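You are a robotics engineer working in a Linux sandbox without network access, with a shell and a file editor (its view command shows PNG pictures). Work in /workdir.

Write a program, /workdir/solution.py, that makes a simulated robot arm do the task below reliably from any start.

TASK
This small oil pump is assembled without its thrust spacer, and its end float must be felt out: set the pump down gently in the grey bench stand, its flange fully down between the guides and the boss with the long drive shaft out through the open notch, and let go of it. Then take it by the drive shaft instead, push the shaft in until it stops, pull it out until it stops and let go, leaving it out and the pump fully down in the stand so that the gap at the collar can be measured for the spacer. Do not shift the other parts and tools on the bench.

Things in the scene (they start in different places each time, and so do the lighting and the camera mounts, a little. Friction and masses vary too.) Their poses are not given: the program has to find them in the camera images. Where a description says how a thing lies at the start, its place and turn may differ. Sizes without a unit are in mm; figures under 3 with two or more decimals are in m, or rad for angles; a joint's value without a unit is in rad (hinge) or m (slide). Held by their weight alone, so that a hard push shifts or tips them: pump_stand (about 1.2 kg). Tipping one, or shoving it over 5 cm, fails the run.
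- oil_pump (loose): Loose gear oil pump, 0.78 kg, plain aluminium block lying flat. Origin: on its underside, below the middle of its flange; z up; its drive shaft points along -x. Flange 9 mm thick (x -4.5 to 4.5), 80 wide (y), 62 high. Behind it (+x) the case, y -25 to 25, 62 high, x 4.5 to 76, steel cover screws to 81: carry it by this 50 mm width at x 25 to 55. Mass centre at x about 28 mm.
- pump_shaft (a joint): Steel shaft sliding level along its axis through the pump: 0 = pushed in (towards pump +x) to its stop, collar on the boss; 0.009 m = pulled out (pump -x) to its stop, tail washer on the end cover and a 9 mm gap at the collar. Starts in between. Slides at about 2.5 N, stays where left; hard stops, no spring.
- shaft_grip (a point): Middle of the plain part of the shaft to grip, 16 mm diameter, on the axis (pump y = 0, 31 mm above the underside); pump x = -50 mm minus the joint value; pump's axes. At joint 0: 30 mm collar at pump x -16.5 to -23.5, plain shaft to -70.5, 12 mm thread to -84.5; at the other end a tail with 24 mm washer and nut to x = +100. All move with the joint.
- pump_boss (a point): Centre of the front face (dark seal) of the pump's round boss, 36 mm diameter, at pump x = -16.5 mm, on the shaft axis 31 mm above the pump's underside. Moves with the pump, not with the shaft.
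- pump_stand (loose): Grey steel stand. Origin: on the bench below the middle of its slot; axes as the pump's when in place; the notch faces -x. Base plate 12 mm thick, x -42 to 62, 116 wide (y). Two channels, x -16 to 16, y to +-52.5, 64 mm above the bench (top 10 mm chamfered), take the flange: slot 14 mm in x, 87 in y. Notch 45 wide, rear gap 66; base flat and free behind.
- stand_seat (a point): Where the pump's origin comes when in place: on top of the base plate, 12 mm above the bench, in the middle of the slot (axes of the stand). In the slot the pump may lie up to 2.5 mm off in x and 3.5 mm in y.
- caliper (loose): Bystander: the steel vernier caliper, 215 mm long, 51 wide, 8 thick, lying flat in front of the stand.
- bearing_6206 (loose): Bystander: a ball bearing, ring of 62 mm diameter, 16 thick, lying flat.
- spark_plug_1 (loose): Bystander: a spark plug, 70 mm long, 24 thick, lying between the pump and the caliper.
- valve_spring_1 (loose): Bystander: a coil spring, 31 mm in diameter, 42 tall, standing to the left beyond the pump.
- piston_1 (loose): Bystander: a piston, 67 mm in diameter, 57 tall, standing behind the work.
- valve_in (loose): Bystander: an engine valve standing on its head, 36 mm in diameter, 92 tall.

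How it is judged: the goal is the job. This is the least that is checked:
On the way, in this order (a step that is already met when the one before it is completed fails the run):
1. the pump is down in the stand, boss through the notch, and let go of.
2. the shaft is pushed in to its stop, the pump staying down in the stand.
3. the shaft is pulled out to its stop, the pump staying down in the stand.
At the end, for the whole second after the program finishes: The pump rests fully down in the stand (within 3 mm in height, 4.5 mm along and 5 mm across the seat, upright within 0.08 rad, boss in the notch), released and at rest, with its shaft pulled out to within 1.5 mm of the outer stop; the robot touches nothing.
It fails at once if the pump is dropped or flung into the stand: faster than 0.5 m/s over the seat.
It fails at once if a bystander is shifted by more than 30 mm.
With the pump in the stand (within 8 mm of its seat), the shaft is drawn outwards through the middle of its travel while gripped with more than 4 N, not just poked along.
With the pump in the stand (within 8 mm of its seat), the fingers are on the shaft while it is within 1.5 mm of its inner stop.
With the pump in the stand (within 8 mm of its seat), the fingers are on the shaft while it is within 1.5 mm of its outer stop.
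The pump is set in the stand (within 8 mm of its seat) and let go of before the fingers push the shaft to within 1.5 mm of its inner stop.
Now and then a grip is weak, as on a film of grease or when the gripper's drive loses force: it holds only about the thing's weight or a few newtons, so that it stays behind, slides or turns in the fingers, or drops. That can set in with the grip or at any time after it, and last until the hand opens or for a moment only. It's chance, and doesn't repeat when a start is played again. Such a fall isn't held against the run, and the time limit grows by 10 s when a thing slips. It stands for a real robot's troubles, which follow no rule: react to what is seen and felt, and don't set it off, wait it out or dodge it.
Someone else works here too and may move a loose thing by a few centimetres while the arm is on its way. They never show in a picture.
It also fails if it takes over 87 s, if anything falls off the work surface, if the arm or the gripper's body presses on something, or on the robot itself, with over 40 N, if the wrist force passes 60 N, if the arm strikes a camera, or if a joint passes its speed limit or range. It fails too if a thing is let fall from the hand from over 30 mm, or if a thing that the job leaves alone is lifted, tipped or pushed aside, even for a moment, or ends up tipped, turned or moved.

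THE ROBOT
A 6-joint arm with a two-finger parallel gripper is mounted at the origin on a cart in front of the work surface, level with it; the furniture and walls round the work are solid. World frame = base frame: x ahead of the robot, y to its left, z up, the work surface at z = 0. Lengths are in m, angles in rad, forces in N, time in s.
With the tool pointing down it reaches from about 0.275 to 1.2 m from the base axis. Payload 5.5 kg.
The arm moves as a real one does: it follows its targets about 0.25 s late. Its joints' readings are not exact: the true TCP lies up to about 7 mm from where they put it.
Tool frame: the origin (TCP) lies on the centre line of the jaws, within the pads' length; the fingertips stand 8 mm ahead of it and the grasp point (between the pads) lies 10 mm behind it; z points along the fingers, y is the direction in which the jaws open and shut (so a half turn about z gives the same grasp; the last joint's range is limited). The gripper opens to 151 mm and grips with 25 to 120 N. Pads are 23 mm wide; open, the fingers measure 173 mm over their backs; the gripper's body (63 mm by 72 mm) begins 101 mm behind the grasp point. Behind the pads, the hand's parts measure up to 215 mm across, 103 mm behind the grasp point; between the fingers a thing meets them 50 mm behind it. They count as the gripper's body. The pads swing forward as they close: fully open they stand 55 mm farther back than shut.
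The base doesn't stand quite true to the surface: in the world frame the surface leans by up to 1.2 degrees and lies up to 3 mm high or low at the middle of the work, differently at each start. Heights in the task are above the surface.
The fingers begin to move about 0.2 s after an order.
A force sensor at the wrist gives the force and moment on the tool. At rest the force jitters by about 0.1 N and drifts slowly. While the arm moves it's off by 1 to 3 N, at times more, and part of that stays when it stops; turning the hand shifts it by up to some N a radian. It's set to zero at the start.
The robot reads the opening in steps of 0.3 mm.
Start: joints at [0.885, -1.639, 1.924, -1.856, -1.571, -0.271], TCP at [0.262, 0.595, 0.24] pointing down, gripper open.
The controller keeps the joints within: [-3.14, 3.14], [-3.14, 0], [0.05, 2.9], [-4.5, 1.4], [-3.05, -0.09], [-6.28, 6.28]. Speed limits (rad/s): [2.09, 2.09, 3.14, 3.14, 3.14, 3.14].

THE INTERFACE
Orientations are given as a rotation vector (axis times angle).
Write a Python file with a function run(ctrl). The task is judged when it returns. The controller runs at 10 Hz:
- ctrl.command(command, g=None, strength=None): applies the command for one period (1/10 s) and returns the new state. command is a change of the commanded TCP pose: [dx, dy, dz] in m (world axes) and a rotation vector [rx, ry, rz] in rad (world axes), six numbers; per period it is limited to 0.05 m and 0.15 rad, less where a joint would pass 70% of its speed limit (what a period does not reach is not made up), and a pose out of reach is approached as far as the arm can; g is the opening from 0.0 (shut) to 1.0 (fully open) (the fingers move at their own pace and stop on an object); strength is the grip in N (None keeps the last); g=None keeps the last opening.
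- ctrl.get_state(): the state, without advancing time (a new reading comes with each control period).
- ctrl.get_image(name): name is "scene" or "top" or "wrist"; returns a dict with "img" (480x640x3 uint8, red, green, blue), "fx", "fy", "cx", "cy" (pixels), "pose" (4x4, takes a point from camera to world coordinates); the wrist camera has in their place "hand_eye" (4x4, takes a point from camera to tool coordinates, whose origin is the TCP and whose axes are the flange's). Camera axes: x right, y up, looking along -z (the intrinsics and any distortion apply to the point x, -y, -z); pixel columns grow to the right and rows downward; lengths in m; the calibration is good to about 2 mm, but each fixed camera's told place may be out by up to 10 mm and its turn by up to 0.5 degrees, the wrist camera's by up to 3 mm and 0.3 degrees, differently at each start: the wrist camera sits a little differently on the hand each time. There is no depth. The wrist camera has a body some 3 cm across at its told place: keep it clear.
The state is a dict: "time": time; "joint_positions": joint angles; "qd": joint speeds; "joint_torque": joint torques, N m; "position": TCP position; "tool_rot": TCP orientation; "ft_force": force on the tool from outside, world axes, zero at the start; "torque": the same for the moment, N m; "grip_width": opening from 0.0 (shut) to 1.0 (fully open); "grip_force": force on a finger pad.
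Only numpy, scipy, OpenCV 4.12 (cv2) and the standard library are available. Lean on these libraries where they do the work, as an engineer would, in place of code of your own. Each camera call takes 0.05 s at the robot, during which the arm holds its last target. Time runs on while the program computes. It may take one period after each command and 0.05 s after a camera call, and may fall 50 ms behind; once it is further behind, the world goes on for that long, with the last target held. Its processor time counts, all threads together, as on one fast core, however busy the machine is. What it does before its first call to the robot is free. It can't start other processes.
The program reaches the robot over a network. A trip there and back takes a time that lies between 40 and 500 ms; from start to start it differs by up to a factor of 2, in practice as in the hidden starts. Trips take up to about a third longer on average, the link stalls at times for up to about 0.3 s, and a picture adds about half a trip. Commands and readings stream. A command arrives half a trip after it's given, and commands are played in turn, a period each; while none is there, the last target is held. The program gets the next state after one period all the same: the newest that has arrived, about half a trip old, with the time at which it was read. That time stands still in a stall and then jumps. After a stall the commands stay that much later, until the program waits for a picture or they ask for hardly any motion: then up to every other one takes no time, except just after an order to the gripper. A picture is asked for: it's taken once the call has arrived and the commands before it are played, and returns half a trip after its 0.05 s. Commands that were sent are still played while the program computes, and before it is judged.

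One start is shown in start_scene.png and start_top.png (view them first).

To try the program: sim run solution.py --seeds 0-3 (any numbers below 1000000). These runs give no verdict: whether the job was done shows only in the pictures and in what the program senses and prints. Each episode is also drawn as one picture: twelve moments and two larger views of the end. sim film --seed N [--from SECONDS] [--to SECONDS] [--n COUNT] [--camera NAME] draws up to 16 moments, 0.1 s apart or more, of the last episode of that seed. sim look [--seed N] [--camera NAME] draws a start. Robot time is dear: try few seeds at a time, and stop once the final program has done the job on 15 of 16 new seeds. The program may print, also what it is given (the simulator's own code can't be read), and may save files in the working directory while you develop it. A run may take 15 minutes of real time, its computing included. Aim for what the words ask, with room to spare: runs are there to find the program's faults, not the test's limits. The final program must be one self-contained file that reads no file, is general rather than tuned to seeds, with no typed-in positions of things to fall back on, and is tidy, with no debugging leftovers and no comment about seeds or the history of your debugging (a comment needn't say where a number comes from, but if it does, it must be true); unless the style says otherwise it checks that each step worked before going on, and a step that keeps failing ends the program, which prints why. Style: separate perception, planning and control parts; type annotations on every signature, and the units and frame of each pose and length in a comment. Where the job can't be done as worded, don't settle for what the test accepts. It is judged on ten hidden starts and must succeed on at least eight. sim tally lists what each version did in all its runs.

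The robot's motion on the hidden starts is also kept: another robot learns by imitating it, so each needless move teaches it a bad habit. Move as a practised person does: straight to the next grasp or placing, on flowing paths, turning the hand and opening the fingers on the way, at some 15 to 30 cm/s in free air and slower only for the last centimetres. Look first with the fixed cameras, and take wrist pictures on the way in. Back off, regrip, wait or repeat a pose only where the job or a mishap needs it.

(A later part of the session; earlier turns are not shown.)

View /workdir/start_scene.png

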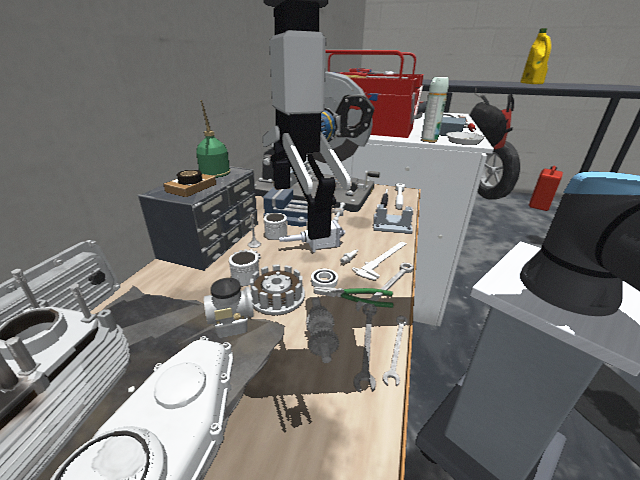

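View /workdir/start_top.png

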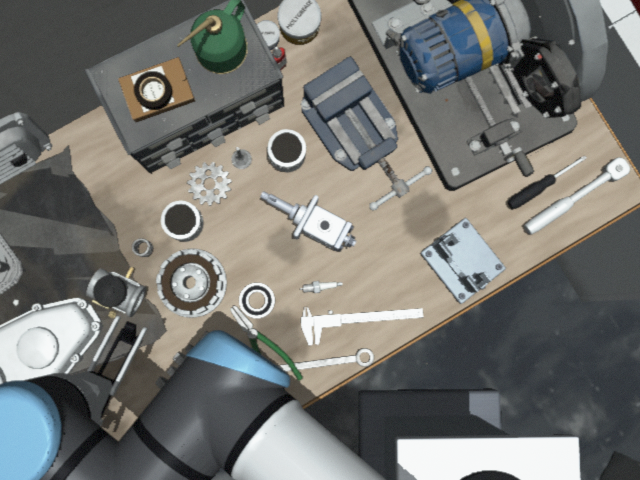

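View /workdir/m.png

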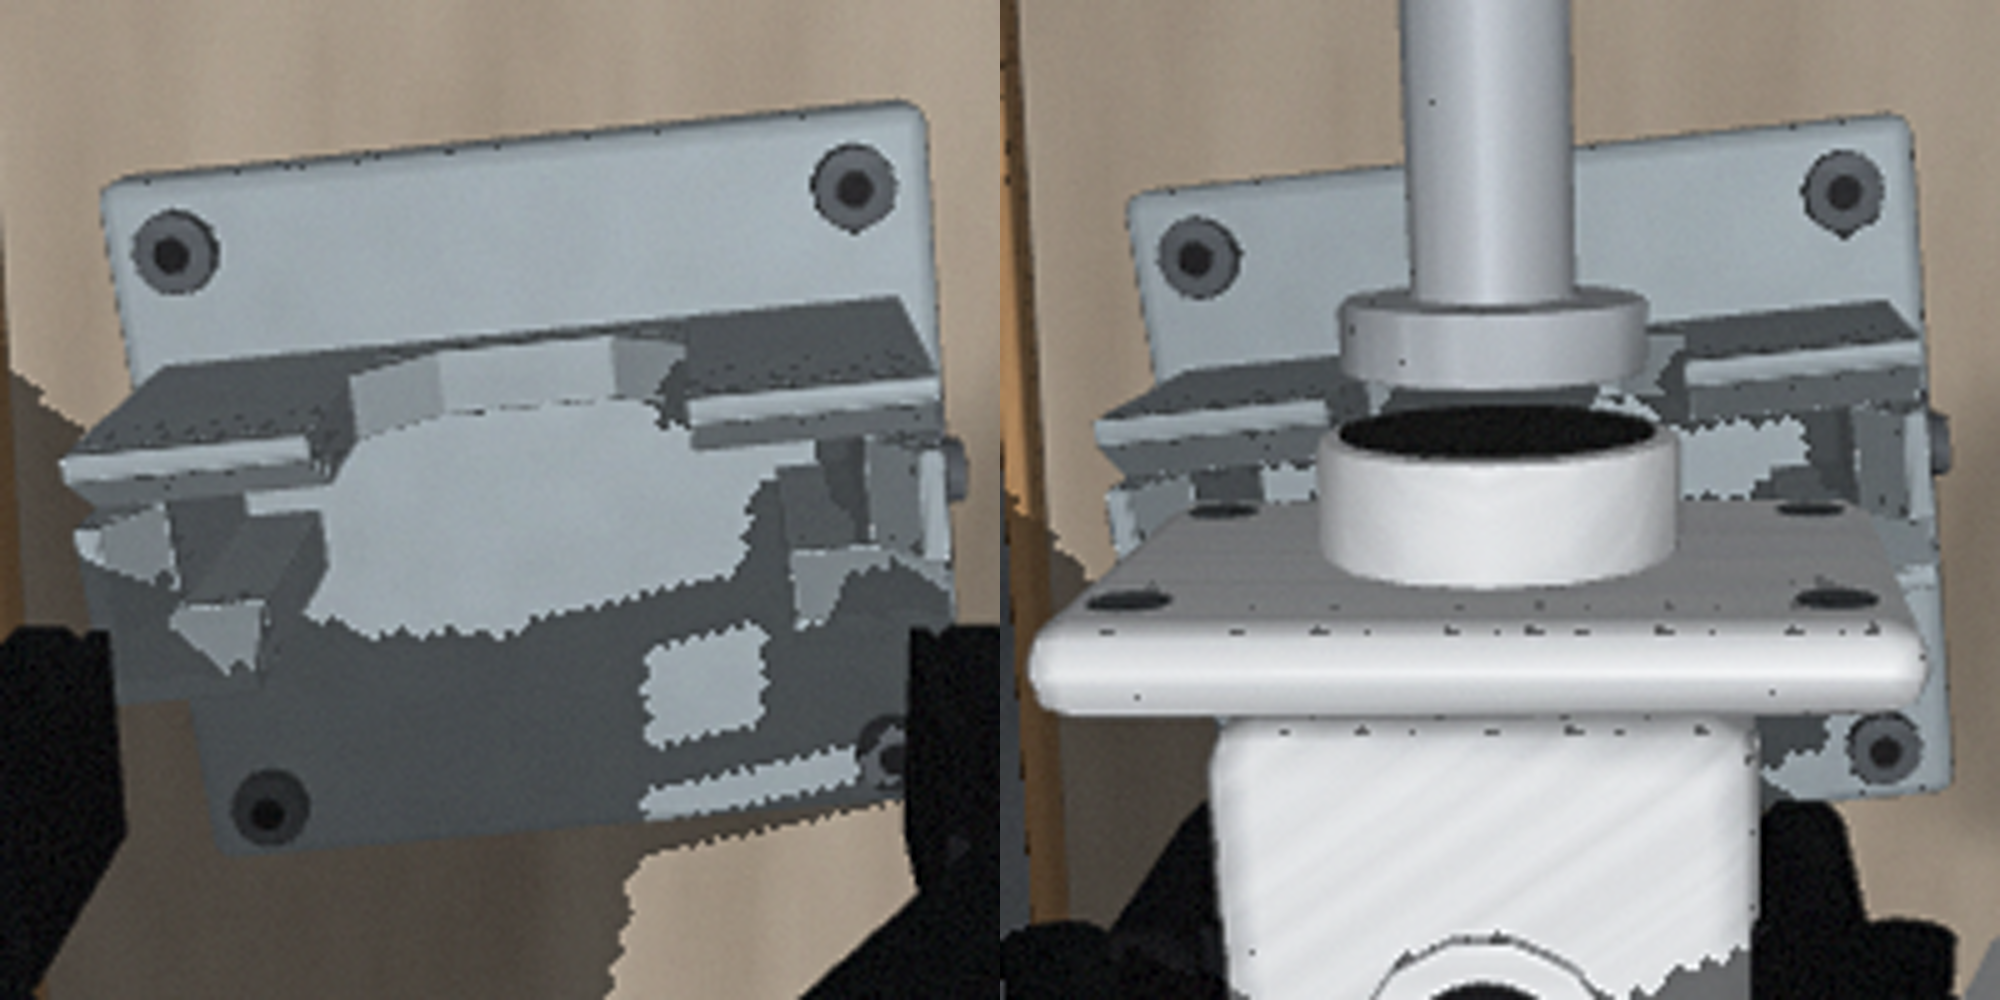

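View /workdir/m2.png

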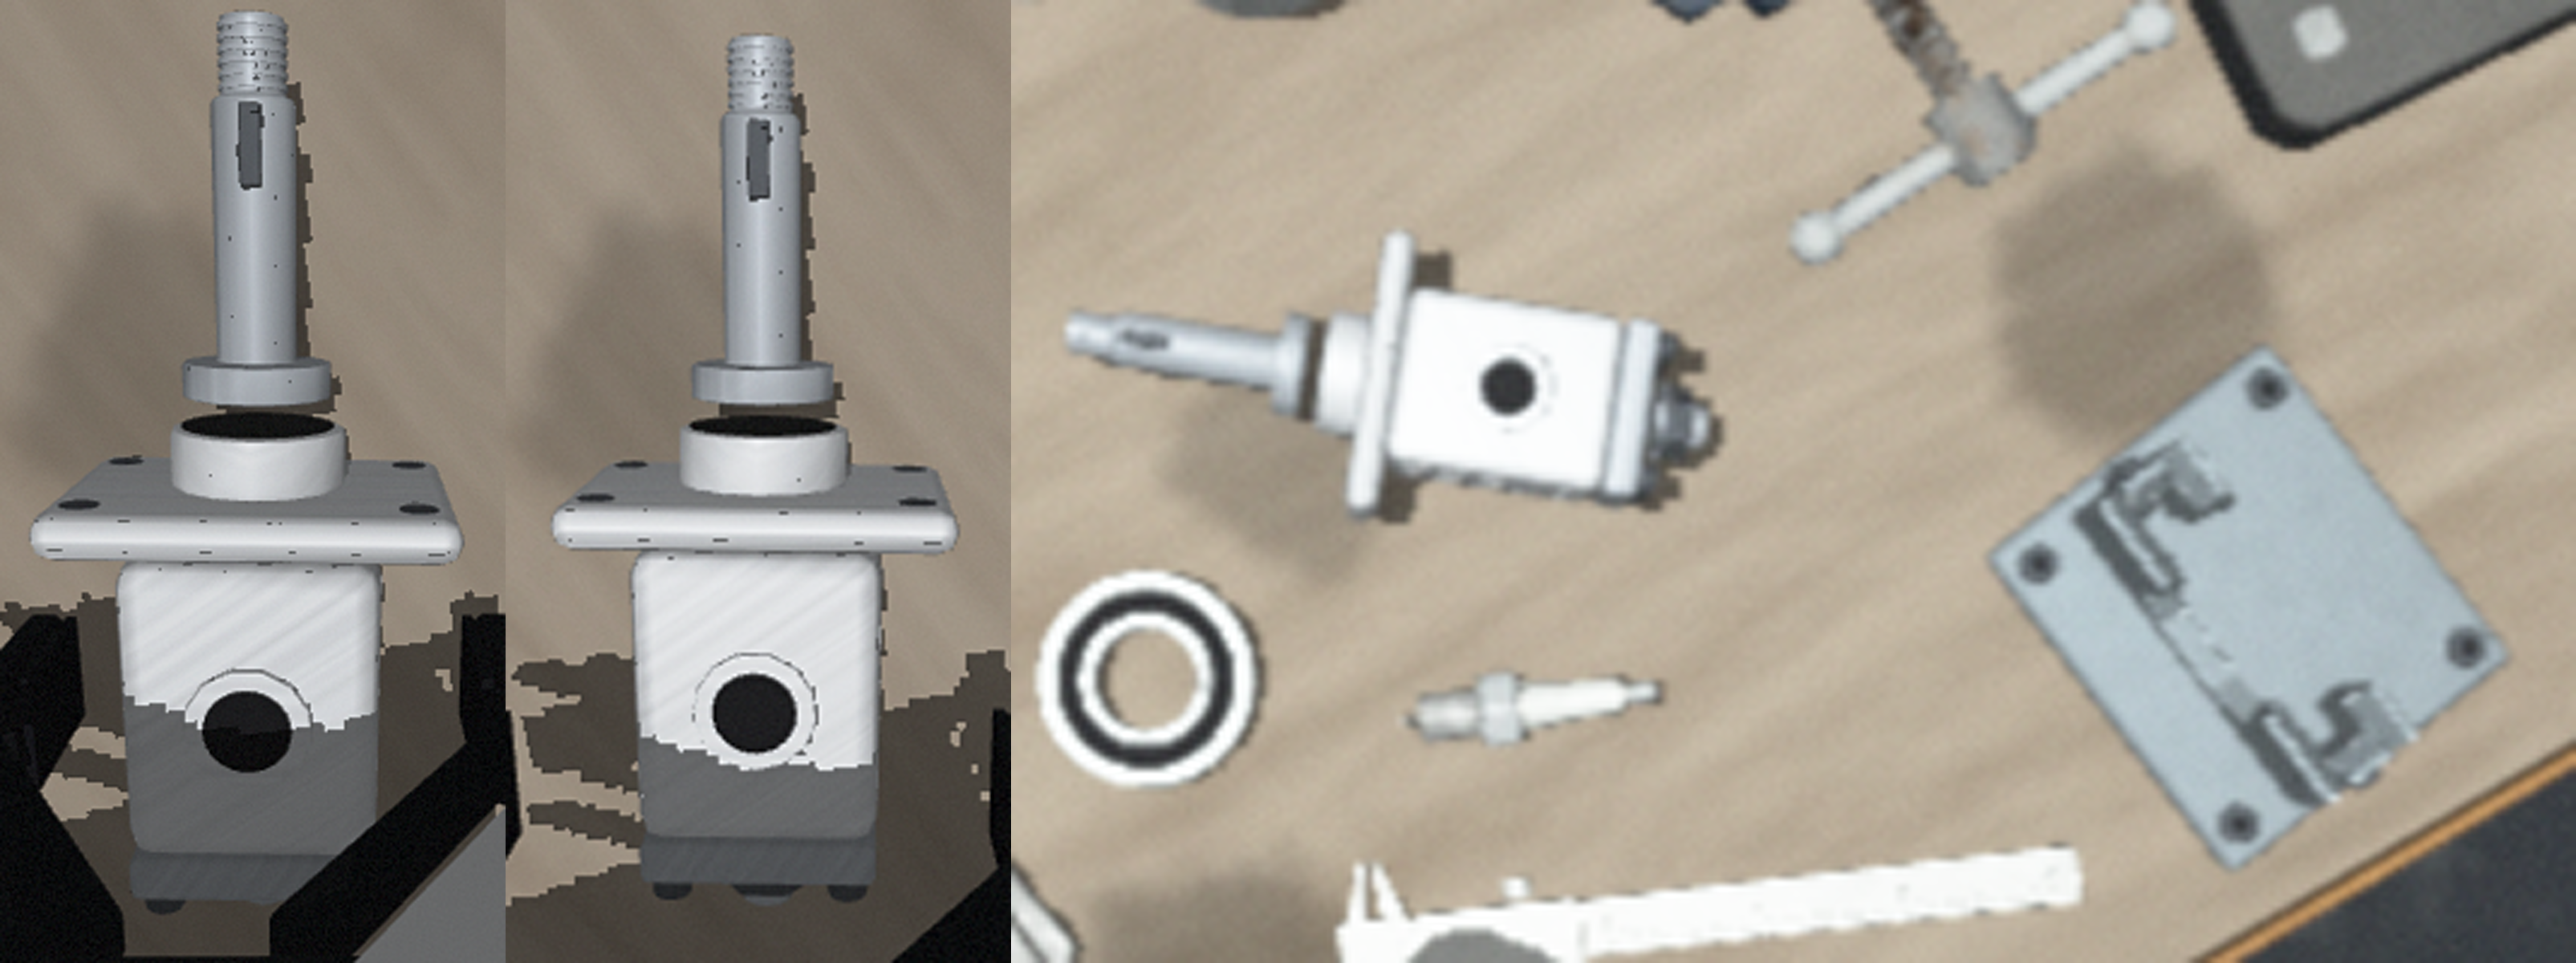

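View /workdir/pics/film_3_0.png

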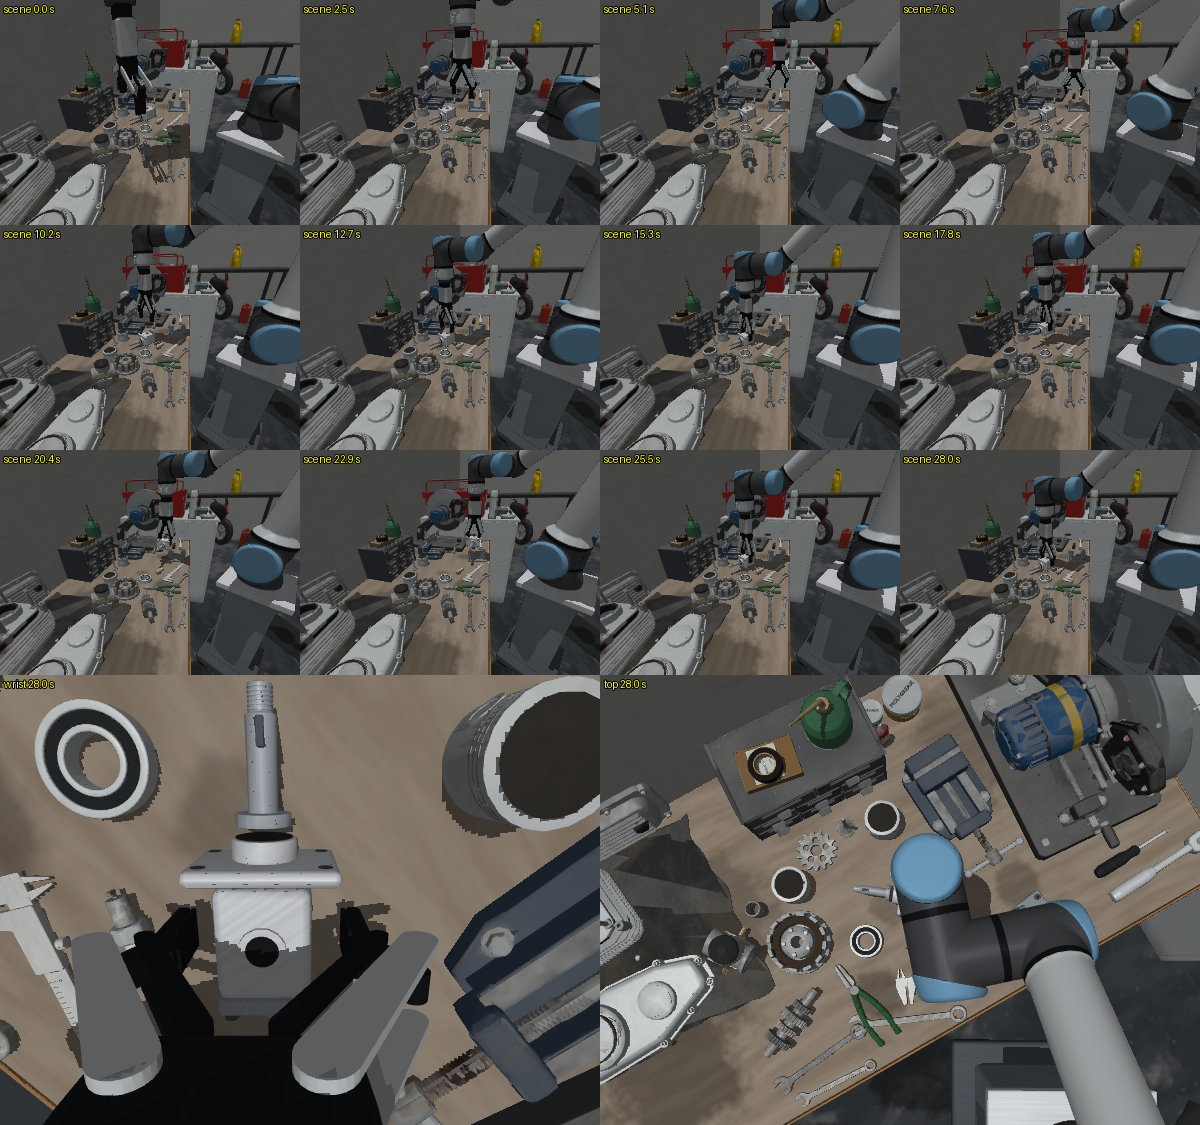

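```bash
cd /workdir; cat > dev/meas.py <<'E'
import pickle,cv2,numpy as np
from scipy.spatial.transform import Rotation as R
from scipy.optimize import least_squares
d=pickle.load(open('data/p2.pkl','rb'))
def cam(i):
    if i=='top': return d['top'],np.array(d['top']['pose'])
    im,s=d['pics'][i]; T=np.eye(4); T[:3,:3]=R.from_rotvec(s['tool_rot']).as_matrix(); T[:3,3]=s['position']; return im,T@np.array(im['hand_eye'])
def back(i,u,v,z):
    im,T=cam(i); r=T[:3,:3]@np.array([(u-im['cx'])/im['fx'],-(v-im['cy'])/im['fy'],-1]); return T[:3,3]+r*(z-T[2,3])/r[2]
Z=lambda x,y:(185+(x+.5)/5-.5,130+(y+.5)/5-.5)
for z in (.012,.015):
  P={k:back(1,*Z(*p),z) for k,p in dict(fl=(100,180),fr=(925,97),rl=(213,857),bl=(171,256),br=(853,188),brl=(268,815),brr=(891,760),wl=(164,367),wr=(898,296)).items()}
  ey=P['br']-P['bl']; ey/=np.linalg.norm(ey); ex=np.array([ey[1],-ey[0],0]); 
  if ex@(P['brl']-P['bl'])<0: ex=-ex
  o=(P['fl']+P['fr'])/2+.042*ex
  print(z,{k:np.round([(p-o)@ex*1e3,(p-o)@ey*1e3],1).tolist() for k,p in P.items()})
  for zz in (.064,.054,.03):
    print(' ',zz,{k:np.round([(p-o)@ex*1e3,(p-o)@ey*1e3],1).tolist() for k,p in {k:back(1,*Z(*p),zz+z-.012) for k,p in dict(tl=(60,460),tl2=(305,436),tl3=(310,458),tr=(940,376),tr2=(688,402),ch=(692,448),sidetop=(78,530),side2=(165,505),post=(185,605),post2=(262,600),post3=(235,675),n1=(441,350),n2=(612,336),n3=(612,400)).items()}.items()})
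Z=lambda x,y:(175+(x*1.246+.5)/3-.5,(y*1.246+.5)/3-.5)
for z in (.062,.065):
  P={k:back(4,*Z(*p),z) for k,p in dict(port=(247,731),pl=(202,731),pr=(292,731),fl=(31,538),fr=(463,541),cl=(121,650),cr=(380,650),end=(247,853),end2=(247,900)).items()}
  ey=P['fr']-P['fl']; ey/=np.linalg.norm(ey); ex=np.array([ey[1],-ey[0],0]); o=(P['fl']+P['fr'])/2
  print(z,{k:np.round([(p-o)@ex*1e3,(p-o)@ey*1e3],1).tolist() for k,p in P.items()})
E
python3 dev/meas.py; for s in $(seq 6 29); do sim look --seed $s --camera top; done | tail -1
```

```text
0.012 {'fl': [-42.0, -58.1], 'fr': [-42.0, 58.1], 'rl': [62.6, -59.6], 'bl': [-30.5, -50.0], 'br': [-30.5, 47.2], 'brl': [56.4, -49.9], 'brr': [56.8, 46.5], 'wl': [-14.7, -53.8], 'wr': [-14.6, 52.5]}
  0.064 {'tl': [-14.3, -54.4], 'tl2': [-14.3, -24.3], 'tl3': [-11.5, -24.2], 'tr': [-14.1, 52.6], 'tr2': [-13.9, 22.2], 'ch': [-8.2, 22.1], 'sidetop': [-5.3, -53.9], 'side2': [-7.4, -42.7], 'post': [5.5, -42.4], 'post2': [5.8, -32.8], 'post3': [15.3, -37.8], 'n1': [-23.2, -6.6], 'n2': [-22.8, 13.9], 'n3': [-15.1, 13.1]}
  0.054 {'tl': [-12.0, -57.7], 'tl2': [-12.1, -26.4], 'tl3': [-9.2, -26.2], 'tr': [-11.9, 53.6], 'tr2': [-11.7, 22.0], 'ch': [-5.7, 21.9], 'sidetop': [-2.7, -57.1], 'side2': [-4.9, -45.5], 'post': [8.6, -45.2], 'post2': [8.9, -35.2], 'post3': [18.7, -40.4], 'n1': [-21.3, -7.9], 'n2': [-20.9, 13.4], 'n3': [-12.9, 12.5]}
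  0.03 {'tl': [-6.6, -65.5], 'tl2': [-6.6, -31.3], 'tl3': [-3.5, -31.1], 'tr': [-6.4, 55.9], 'tr2': [-6.2, 21.5], 'ch': [0.3, 21.4], 'sidetop': [3.6, -64.9], 'side2': [1.2, -52.2], 'post': [15.9, -51.9], 'post2': [16.2, -41.0], 'post3': [27.0, -46.6], 'n1': [-16.7, -11.2], 'n2': [-16.3, 12.1], 'n3': [-7.5, 11.2]}
0.015 {'fl': [-42.0, -57.5], 'fr': [-42.0, 57.5], 'rl': [61.6, -59.0], 'bl': [-30.6, -49.5], 'br': [-30.6, 46.8], 'brl': [55.5, -49.4], 'brr': [55.8, 46.1], 'wl': [-15.0, -53.2], 'wr': [-14.8, 52.0]}
  0.064 {'tl': [-14.7, -53.7], 'tl2': [-14.7, -24.0], 'tl3': [-12.0, -23.8], 'tr': [-14.5, 52.0], 'tr2': [-14.3, 22.0], 'ch': [-8.7, 21.9], 'sidetop': [-5.8, -53.2], 'side2': [-7.9, -42.1], 'post': [4.9, -41.9], 'post2': [5.2, -32.4], 'post3': [14.5, -37.3], 'n1': [-23.4, -6.4], 'n2': [-23.1, 13.8], 'n3': [-15.5, 13.0]}
  0.054 {'tl': [-12.4, -57.0], 'tl2': [-12.4, -26.1], 'tl3': [-9.6, -25.9], 'tr': [-12.3, 53.0], 'tr2': [-12.1, 21.8], 'ch': [-6.2, 21.7], 'sidetop': [-3.2, -56.4], 'side2': [-5.4, -44.9], 'post': [8.0, -44.7], 'post2': [8.3, -34.8], 'post3': [18.0, -39.9], 'n1': [-21.5, -7.8], 'n2': [-21.2, 13.3], 'n3': [-13.2, 12.4]}
  0.03 {'tl': [-7.0, -64.8], 'tl2': [-7.0, -31.0], 'tl3': [-3.9, -30.8], 'tr': [-6.8, 55.4], 'tr2': [-6.6, 21.3], 'ch': [-0.2, 21.2], 'sidetop': [3.1, -64.2], 'side2': [0.7, -51.6], 'post': [15.3, -51.3], 'post2': [15.6, -40.5], 'post3': [26.2, -46.1], 'n1': [-17.0, -11.0], 'n2': [-16.6, 12.0], 'n3': [-7.9, 11.1]}
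0.062 {'port': [39.6, -1.0], 'pl': [39.6, -10.0], 'pr': [39.5, 8.0], 'fl': [0.0, -40.7], 'fr': [0.0, 40.7], 'cl': [22.4, -25.1], 'cr': [22.1, 25.4], 'end': [67.4, -1.7], 'end2': [78.8, -1.9]}
0.065 {'port': [38.9, -1.0], 'pl': [39.0, -9.8], 'pr': [38.9, 7.9], 'fl': [0.0, -40.0], 'fr': [0.0, 40.0], 'cl': [22.1, -24.7], 'cr': [21.7, 25.0], 'end': [66.4, -1.6], 'end2': [77.5, -1.9]}
picture: /workdir/pics/look_32.png
```

```bash
cd /workdir; cat > dev/perc.py <<'E'
from __future__ import annotations

from dataclasses import dataclass, field
from typing import Any, Callable, Iterable, Sequence

import cv2
import numpy as np
from scipy.ndimage import maximum_filter
from scipy.optimize import least_squares
from scipy.spatial.transform import Rotation

Array = np.ndarray
Pose = np.ndarray  # 4x4, takes a point (m) from the thing's frame to the world unless said otherwise
MM = 1e-3
X, Y, Z = np.eye(3)


def pose(position: Sequence[float] = (0, 0, 0), rotvec: Sequence[float] = (0, 0, 0)) -> Pose:
    """The pose with this position (m) and rotation vector (rad)."""
    result = np.eye(4)
    result[:3, :3] = Rotation.from_rotvec(np.array(rotvec, float)).as_matrix()
    result[:3, 3] = position
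    return result


def rotvec_of(frame: Pose) -> Array:
    """The rotation vector (rad) of a pose."""
    return Rotation.from_matrix(frame[:3, :3]).as_rotvec()


def heading(frame: Pose) -> float:
    """Direction (rad, about world z) of the frame's x axis."""
    return float(np.arctan2(frame[1, 0], frame[0, 0]))


def apply(frame: Pose, points: Array) -> Array:
    """Points (m) taken through a pose."""
    return points @ frame[:3, :3].T + frame[:3, 3]


def box(x: Sequence[float], y: Sequence[float], z: Sequence[float]) -> Array:
    """Corners (m) of the box with these extents (mm)."""
    return np.array(np.meshgrid(x, y, z)).reshape(3, -1).T * MM


# One sample of an outline, in the thing's frame. `point` (m) lies on the edge, or on the axis of
# its rounding of `radius` (m). The edge runs `along`; `out` points to its darker or bench-coloured
# side. It shows only to a camera on the side `facing`, and `slides` with the shaft if that is 1.
EDGE = np.dtype([("point", float, 3), ("along", float, 3), ("out", float, 3),
                 ("facing", float, 3), ("radius", float), ("slides", float)])


def line(start: Sequence[float], end: Sequence[float], out: Sequence[float], radius: float = 0.0,
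         facing: Sequence[float] = Z, slides: bool = False, pitch: float = 3.0) -> Array:
    """Samples of a straight edge; lengths in mm, the thing's frame."""
    span = np.subtract(end, start)
    length = np.linalg.norm(span)
    edge = np.zeros(int(length / pitch) + 2, EDGE)
    edge["point"] = np.linspace(start, end, len(edge)) * MM
    edge["along"], edge["out"], edge["facing"] = span / length, out, facing
    edge["radius"], edge["slides"] = radius * MM, slides
    return edge


def arc(centre: Sequence[float], radius: float, axis: Array, count: int, out: Array | None = None,
        half_angle: float = np.pi, facing: Sequence[float] = Z, slides: bool = False) -> Array:
    """Samples of a circle about X or Z, dark inside unless `out` is given; mm, the thing's frame."""
    angles = half_angle * ((2 * np.arange(count) + 1) / count - 1)
    radial = np.outer(np.cos(angles), np.cross(axis, Y)) + np.outer(np.sin(angles), Y)
    edge = np.zeros(count, EDGE)
    edge["point"] = (np.array(centre) + radius * radial) * MM
    edge["along"], edge["out"] = np.cross(axis, radial), -radial if out is None else out
    edge["facing"], edge["slides"] = facing, slides
    return edge


def mirrored(*edges: Array) -> Array:
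    """The edges together with their mirror images in the plane y = 0."""
    half = np.concatenate(edges)
    other = half.copy()
    for name in ("point", "along", "out", "facing"):
        other[name][:, 1] *= -1
    return np.concatenate([half, other])


@dataclass(frozen=True)
class Model:
    """What a thing looks like; lengths in m, the thing's frame."""
    edges: Array
    spots: Array        # centres of dark round marks on top, from which a search starts
    spot_core: float    # a mark is dark within this radius
    spot_ring: float    # and has bright surroundings at this one


def pump_model(px=39.0, pz=62.5, pr=8.8, rc=3.0, rf=3.0, hy=32.0, hz=8.0, hr=3.5, sr=16.5, sx=-16.5, cx=-16.5, fx=-23.5, tx=-84.5) -> Model:
    port = (px, 0, pz)
    edges = np.concatenate([
        arc(port, pr, Z, 24),
        arc((sx, 0, 31), sr, X, 12, half_angle=1.1, facing=-X),
        arc((cx, 0, 31), 15, X, 10, out=X, half_angle=0.9, facing=-X, slides=True),
        arc((tx, 0, 31), 5.5, X, 6, out=-X, half_angle=0.8, slides=True),
        mirrored(
            line((10, 25-rc, 62-rc), (62, 25-rc, 62-rc), Y, rc),
            line((4.5-rf, 27, 62-rf), (4.5-rf, 36, 62-rf), X, rf, pitch=2),
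            line((-4.5+rf, 40-rf, 8), (-4.5+rf, 40-rf, 56), Y, rf, facing=-X, pitch=5),
            line((-1, 40-rf, 62-rf), (1, 40-rf, 62-rf), Y, rf),
            arc((-4.5, hy, hz), hr, X, 6, facing=-X),
            arc((-4.5, hy, 62-hz), hr, X, 6, facing=-X),
            line((-11, 0, 31), (-15, 0, 31), Y, 18),
            line((-18, 0, 31), (-22, 0, 31), Y, 15, slides=True),
            line((-28, 0, 31), (-67, 0, 31), Y, 8, slides=True),
        )])
    return Model(edges, np.array([port]) * MM, 6 * MM, 12 * MM)


def stand_model(bx=-32.0, bx2=54.0, by=48.0, bz=14.5, br=6.0, sr=2.6, r=1.5, wx=-16.0, wt=-16.0, wt2=-13.0) -> Model:
    bolts = [(bx, by, bz), (bx2, by, bz)]
    edges = mirrored(
        *(arc(bolt, br, Z, 12) for bolt in bolts),
        *(arc(bolt, sr, Z, 6) for bolt in bolts),
        line((-42+r, 2, r), (-42+r, 54, r), -X, r, facing=-X),
        line((-42+r, 2, 12-r), (-42+r, 54, 12-r), -X, r, facing=X),
        line((62-r, 2, r), (62-r, 54, r), X, r, facing=X, pitch=5),
        line((62-r, 2, 12-r), (62-r, 54, 12-r), X, r, facing=-X, pitch=5),
        line((-38, 58-r, r), (-18, 58-r, r), Y, r, facing=Y),
        line((-38, 58-r, 12-r), (-18, 58-r, 12-r), Y, r, facing=-Y),
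        line((25, 58-r, r), (58, 58-r, r), Y, r, facing=Y, pitch=5),
        line((25, 58-r, 12-r), (58, 58-r, 12-r), Y, r, facing=-Y, pitch=5),
        line((wx, 24, 12), (wx, 50, 12), X, facing=-X),
        line((wt, 25, 64), (wt, 50, 64), -X, facing=-X),
        line((wt2, 25, 64), (wt2, 50, 64), X),
    )
    spots = np.array([(x, side * y, z) for x, y, z in bolts for side in (1, -1)]) * MM
    return Model(edges, spots, 2.5 * MM, 8 * MM)


class View:
    """One picture with its camera."""

    def __init__(self, shot: dict[str, Any], camera: Pose) -> None:
        self.camera = camera
        self.focal = np.array([shot["fx"], -shot["fy"]])
        self.centre = np.array([shot["cx"], shot["cy"]])
        rgb = cv2.GaussianBlur(shot["img"].astype(np.float32), (0, 0), 0.6)
        self.light = np.log(rgb.mean(axis=2) + 30)
        # The bench is redder than the metal parts, in the light and in the shade alike.
        warmth = np.log((rgb[..., 0] + 10) / (rgb[..., 2] + 10))
        self.slopes = np.dstack([cv2.Scharr(channel, cv2.CV_32F, dx, 1 - dx, scale=1 / 32)
                                 for channel in (-self.light, warmth) for dx in (1, 0)])
        self.clear = np.ones(self.light.shape, np.uint8)

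    def project(self, points: Array) -> Array:
        """Pixels (column, row) of world points (m)."""
        local = (points - self.camera[:3, 3]) @ self.camera[:3, :3]
        return self.centre + self.focal * local[..., :2] / -local[..., 2:]

    def onto_level(self, pixels: Array, height: float) -> Array:
        """World points (m) at which the pixels' rays pass the given height (m)."""
        rays = np.c_[(pixels - self.centre) / self.focal, -np.ones(len(pixels))] @ self.camera[:3, :3].T
        return self.camera[:3, 3] + rays * (height - self.camera[2, 3]) / rays[:, 2:]

    def hide(self, frame: Pose, hulls: Iterable[Array]) -> None:
        """Leave out from now on what lies behind these convex bodies (corners in m, in `frame`)."""
        for corners in hulls:
            outline = cv2.convexHull(np.int32(self.project(apply(frame, corners))))
            cv2.fillConvexPoly(self.clear, outline, 0)

    def shows(self, pixels: Array) -> Array:
        """Whether the pixels (n x m x 2) are inside the picture and not hidden."""
        return cv2.remap(self.clear, np.float32(pixels), None, cv2.INTER_NEAREST) > 0

    def edge_strength(self, pixels: Array, normals: Array) -> Array:
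        """How steeply the picture gets darker or redder along the normals at the pixels (n x m x 2)."""
        slopes = cv2.remap(self.slopes, np.float32(pixels), None, cv2.INTER_LINEAR)
        darker = slopes[..., 0] * normals[..., 0] + slopes[..., 1] * normals[..., 1]
        redder = slopes[..., 2] * normals[..., 0] + slopes[..., 3] * normals[..., 1]
        return np.maximum(darker, 0) + 2.0 * np.maximum(redder, 0)


@dataclass
class Sighting:
    """A thing as found in a picture."""
    frame: Pose
    shaft: float = 4.5 * MM  # the shaft's joint value (m); unused for the stand
    match: float = 0.0       # share of the outline in view that lies on an edge in the picture
    seen: int = 0


def outline(view: View, edges: Array, frame: Pose, shaft: float) -> tuple[Array, Array, Array]:
    """Pixels of the edge samples, their outward normals in the picture, and which face the camera."""
    eye = (view.camera[:3, 3] - frame[:3, 3]) @ frame[:3, :3]
    points = edges["point"] - np.outer(edges["slides"], X) * shaft
    across = np.cross(edges["along"], eye - points)
    across *= (np.sign(np.sum(across * edges["out"], axis=1)) / np.linalg.norm(across, axis=1))[:, None]
    points = points + across * edges["radius"][:, None]
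    pixels = view.project(apply(frame, points))
    normals = view.project(apply(frame, points + across * MM)) - pixels
    normals /= np.linalg.norm(normals, axis=1, keepdims=True) + 1e-9
    return pixels, normals, np.sum((eye - points) * edges["facing"], axis=1) > 0


def dark_spots(view: View, model: Model, near: Array, within: float, count: int) -> Array:
    """World points (m) of the clearest marks of the model's kind `within` m of the origin `near`."""
    height = near[2] + model.spots[0, 2]
    scale = view.focal[0] / (view.camera[2, 3] - height)  # pixels per m
    core = cv2.GaussianBlur(view.light, (0, 0), max(0.5 * model.spot_core * scale, 0.5))
    ring = np.zeros((2 * round(model.spot_ring * scale) + 1,) * 2, np.uint8)
    cv2.circle(ring, (len(ring) // 2,) * 2, len(ring) // 2, 1)
    contrast = (cv2.erode(view.light, ring) - core) * view.clear
    peaks = (contrast > 0.1) & (contrast == cv2.dilate(contrast, np.ones(ring.shape, np.uint8)))
    rows, columns = np.nonzero(peaks)
    order = np.argsort(-contrast[rows, columns])
    points = view.onto_level(np.c_[columns, rows][order], height)
    reach = within + np.linalg.norm(model.spots[:, :2], axis=1).max()
    return points[np.linalg.norm(points[:, :2] - near[:2], axis=1) < reach][:count]


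def candidates(view: View, model: Model, guess: Pose, within: float, turn: float, count: int) -> list[Pose]:
    """The likeliest poses within `within` m and `turn` rad of the guess that put a mark on a dark spot."""
    spots = dark_spots(view, model, guess[:3, 3], within, 16)
    turns = Rotation.from_rotvec(np.outer(np.arange(-turn, turn, 0.04), Z)).as_matrix() @ guess[:3, :3]
    edges = model.edges[::2]
    scored = []
    for spot in spots:
        for mark in model.spots:
            origins = spot - turns @ mark
            eyes = np.einsum("nj,njk->nk", view.camera[:3, 3] - origins, turns)
            rays = eyes[:, None] - edges["point"]
            across = np.cross(edges["along"], rays)
            across *= (np.sign(np.sum(across * edges["out"], axis=2)) / np.linalg.norm(across, axis=2))[..., None]
            across = across @ turns.transpose(0, 2, 1)
            points = edges["point"] @ turns.transpose(0, 2, 1) + origins[:, None] + across * edges["radius"][:, None]
            pixels = view.project(points)
            normals = view.project(points + across * MM) - pixels
            normals /= np.linalg.norm(normals, axis=2, keepdims=True) + 1e-9
            used = view.shows(pixels) & (np.sum(rays * edges["facing"], axis=2) > 0)
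            strength = np.max([view.edge_strength(pixels + step * normals, normals) for step in (-1, 0, 1)], axis=0)
            scores = np.sum(np.minimum(strength / 0.12, 1) * used, axis=1) / (used.sum(axis=1) + 10)
            scores[np.linalg.norm(origins[:, :2] - guess[:2, 3], axis=1) > within] = 0
            best = np.argmax(scores)
            frame = pose(origins[best])
            frame[:3, :3] = turns[best]
            scored.append((scores[best], frame))
    return [frame for score, frame in sorted(scored, key=lambda entry: -entry[0])[:count] if score > 0]


def nearest_edges(view: View, pixels: Array, normals: Array, reach: float) -> tuple[Array, Array]:
    """Offset (pixels) along each normal to the best edge within `reach` pixels, and its strength."""
    steps = np.arange(-reach - 0.5, reach + 0.6, 0.5)
    profile = view.edge_strength(pixels[:, None] + steps[:, None] * normals[:, None], normals[:, None])
    before, here, after = profile[:, :-2], profile[:, 1:-1], profile[:, 2:]
    peaks = here * ((here >= before) & (here > after))
    best = np.argmax(np.sqrt(peaks) * np.exp(-0.5 * (steps[1:-1] / reach) ** 2), axis=1)
    before, here, after, peak = (a[np.arange(len(best)), best] for a in (before, here, after, peaks))
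    shift = 0.25 * (after - before) / np.maximum(2 * here - before - after, 1e-6)
    return steps[1:-1][best] + np.clip(shift, -0.25, 0.25), peak


def refine(view: View, model: Model, start: Pose, height_spread: float, tilt_spread: float) -> Sighting:
    """Fit the model's outline to the picture; height (m) and tilt (rad) may stray by about the spreads."""
    stiffness = 1 / np.array([1, 1, height_spread, tilt_spread, tilt_spread, 10, 0.01])
    unknowns = np.zeros(7)  # shift (m) and turn (rad) in the thing's frame, shaft travel (m) from the middle

    def state(values: Array) -> tuple[Pose, float]:
        return start @ pose(values[:3], values[3:6]), 4.5 * MM + values[6]

    for reach in (5.0, 3.0, 2.0, 1.5):
        if reach == 3.0 and model.edges["slides"].any():
            unknowns[6] = shaft_travel(view, model, state(unknowns)[0]) - 4.5 * MM
        pixels, normals, facing = outline(view, model.edges, *state(unknowns))
        used = facing & view.shows(pixels[None])[0]
        offsets, strength = nearest_edges(view, pixels, normals, reach)
        weights = np.clip(strength / 0.08, 0, 1) * used
        targets = pixels + offsets[:, None] * normals

        def misfit(values: Array) -> Array:
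            return np.sum((outline(view, model.edges, *state(values))[0] - targets) * normals, axis=1)

        robust = weights
        for _ in range(2):
            base = misfit(unknowns)
            jac = np.stack([(misfit(unknowns + 1e-5 * e) - base) / 1e-5 for e in np.eye(7)], axis=1)
            fit = least_squares(lambda d: np.r_[weights * (base + jac @ d), 0.3 * stiffness * (unknowns + d)], np.zeros(7),
                                lambda d: np.r_[weights[:, None] * jac, 0.3 * np.diag(stiffness)], loss="cauchy", f_scale=reach / 3, x_scale='jac', max_nfev=8)
            unknowns = unknowns + fit.x
            break
    on_edge = used & (strength > 0.04) & (np.abs(misfit(unknowns)) < 1.0)
    return Sighting(*state(unknowns), match=on_edge.sum() / (used.sum() + 10), seen=used.sum())


def shaft_travel(view: View, model: Model, frame: Pose) -> float:
    """The joint value (m) at which the shaft's collar and tip fall on the strongest edges."""
    ends = model.edges[(model.edges["slides"] > 0) & (model.edges["out"][:, 0] != 0)]
    values = np.arange(-1, 10.1, 0.5) * MM
    pixels, normals, _ = map(np.array, zip(*(outline(view, ends, frame, value) for value in values)))
    return float(values[np.argmax(np.sqrt(view.edge_strength(pixels, normals)).sum(axis=1))])
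E
cat > dev/t1.py <<'E'
import sys; sys.path.insert(0,'dev')
from perc import *
import pickle,time
def draw(img,view,model,s,k=4,half=130):
    p,n,f=outline(view,model.edges,s.frame,s.shaft); u=f&view.shows(p[None])[0]
    o,st=nearest_edges(view,p,n,2.0)
    c=np.clip(p.mean(0).astype(int),half,[640-half,480-half]); 
    a=cv2.resize(np.ascontiguousarray(img[c[1]-half:c[1]+half,c[0]-half:c[0]+half,::-1]),None,fx=k,fy=k,interpolation=cv2.INTER_CUBIC)
    for q,oo,ss in zip(p[u],o[u],st[u]):
        cv2.circle(a,tuple(np.round((q-c+half+.5)*k-.5).astype(int).tolist()),2,(0,255,0) if abs(oo)<1 and ss>.04 else (0,0,255),-1)
    return a
def show(s): return f'{np.round(s.frame[:3,3]*1e3,1)} yaw {np.degrees(heading(s.frame)):.2f} n {np.round(np.degrees(s.frame[:2,2]),2)} j {s.shaft*1e3:.2f} m {s.match:.2f}/{s.seen}'
if __name__=='__main__':
  d=pickle.load(open('data/p2.pkl','rb')); P=pump_model(); S=stand_model()
  v=View(d['top'],np.array(d['top']['pose'])); out=[]; G={}
  for nm,M in (('p',P),('s',S)):
    t=time.time(); c=candidates(v,M,pose((0,0,0)),1.2,np.pi,4); t1=time.time(); r=[refine(v,M,f,.001,.005) for f in c]; print(t1-t,time.time()-t1)
    for s in r: print(nm,show(s))
    G[nm]=max(r,key=lambda s:s.match); out.append(draw(d['top']['img'],v,M,G[nm],6,65))
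  for i,nm in ((2,'p'),(3,'p'),(4,'p'),(0,'s'),(1,'s'),(7,'s')):
    im,s=d['pics'][i]; T=pose(s['position'],s['tool_rot']); v=View(im,T@np.array(im['hand_eye'])); M=P if nm=='p' else S
    t=time.time();c=candidates(v,M,G[nm].frame,.07,.5,2); r=[refine(v,M,f,.01,.03) for f in c]; print(time.time()-t)
    for s in r: print(i,nm,show(s))
    out.append(draw(im['img'],v,M,max(r,key=lambda s:s.match),*((2,195) if i==4 else (3,130) if nm=='p' else (5,78))))
  cv2.imwrite('m.png',np.vstack([np.hstack(out[:4]),np.hstack(out[4:])]))
E
OMP_NUM_THREADS=1 python3 dev/t1.py
```

View /workdir/m.png

```text
0.07095026969909668 0.06209111213684082
p [520.8 322.2 -24.1] yaw -98.69 n [0.02 0.03] j 8.84 m 0.79/126
p [4.696e+02 5.100e+02 2.000e-01] yaw 173.37 n [ 0.06 -0.06] j 2.07 m 0.37/126
p [ 9.354e+02  2.440e+01 -1.000e-01] yaw -116.61 n [-2.86 -6.2 ] j 3.03 m 0.41/77
p [ 4.357e+02  8.592e+02 -1.000e-01] yaw -41.33 n [-7.48 -7.95] j -13.89 m 0.26/111
0.43990516662597656 0.0496065616607666
s [448.6  74.  -21.5] yaw -52.77 n [-0.   -0.16] j 4.50 m 0.81/226
s [448.6  74.  -21.5] yaw -52.76 n [-0.   -0.16] j 4.50 m 0.81/226
s [448.6  74.  -21.6] yaw -52.77 n [-0.   -0.16] j 4.50 m 0.81/226
s [448.6  74.  -21.5] yaw -52.76 n [ 0.   -0.16] j 4.50 m 0.81/226
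0.04023265838623047
2 p [516.4 320.9   1.1] yaw -98.47 n [-0.12 -0.77] j 5.99 m 0.88/194
2 p [497.5 269.1 -21.2] yaw -79.88 n [-0.92  0.66] j -1.45 m 0.19/194
0.024646997451782227
3 p [5.128e+02 3.096e+02 4.000e-01] yaw -98.39 n [3.74 9.08] j 6.70 m 0.67/172
0.02327895164489746
4 p [499.3 308.  -23.8] yaw -70.59 n [-6.89 -4.26] j 4.84 m 0.19/194
0.05220293998718262
0 s [448.6  72.5  -1.8] yaw -52.59 n [1.48 0.51] j 4.50 m 0.79/226
0 s [450.3  73.2  -5.7] yaw -51.83 n [-1.88 -2.43] j 4.50 m 0.64/226
0.05450010299682617
1 s [446.9  70.9 -11.4] yaw -53.09 n [2.73 0.01] j 4.50 m 0.60/226
1 s [451.   74.7  -7.2] yaw -51.44 n [-2.57 -3.61] j 4.50 m 0.62/226
0.07406497001647949
7 s [ 4.489e+02  7.400e+01 -3.000e-01] yaw -52.15 n [-1.34 -1.64] j 4.50 m 0.61/226
7 s [446.9  72.2  -6.9] yaw -52.69 n [2.22 0.45] j 4.50 m 0.53/226
```

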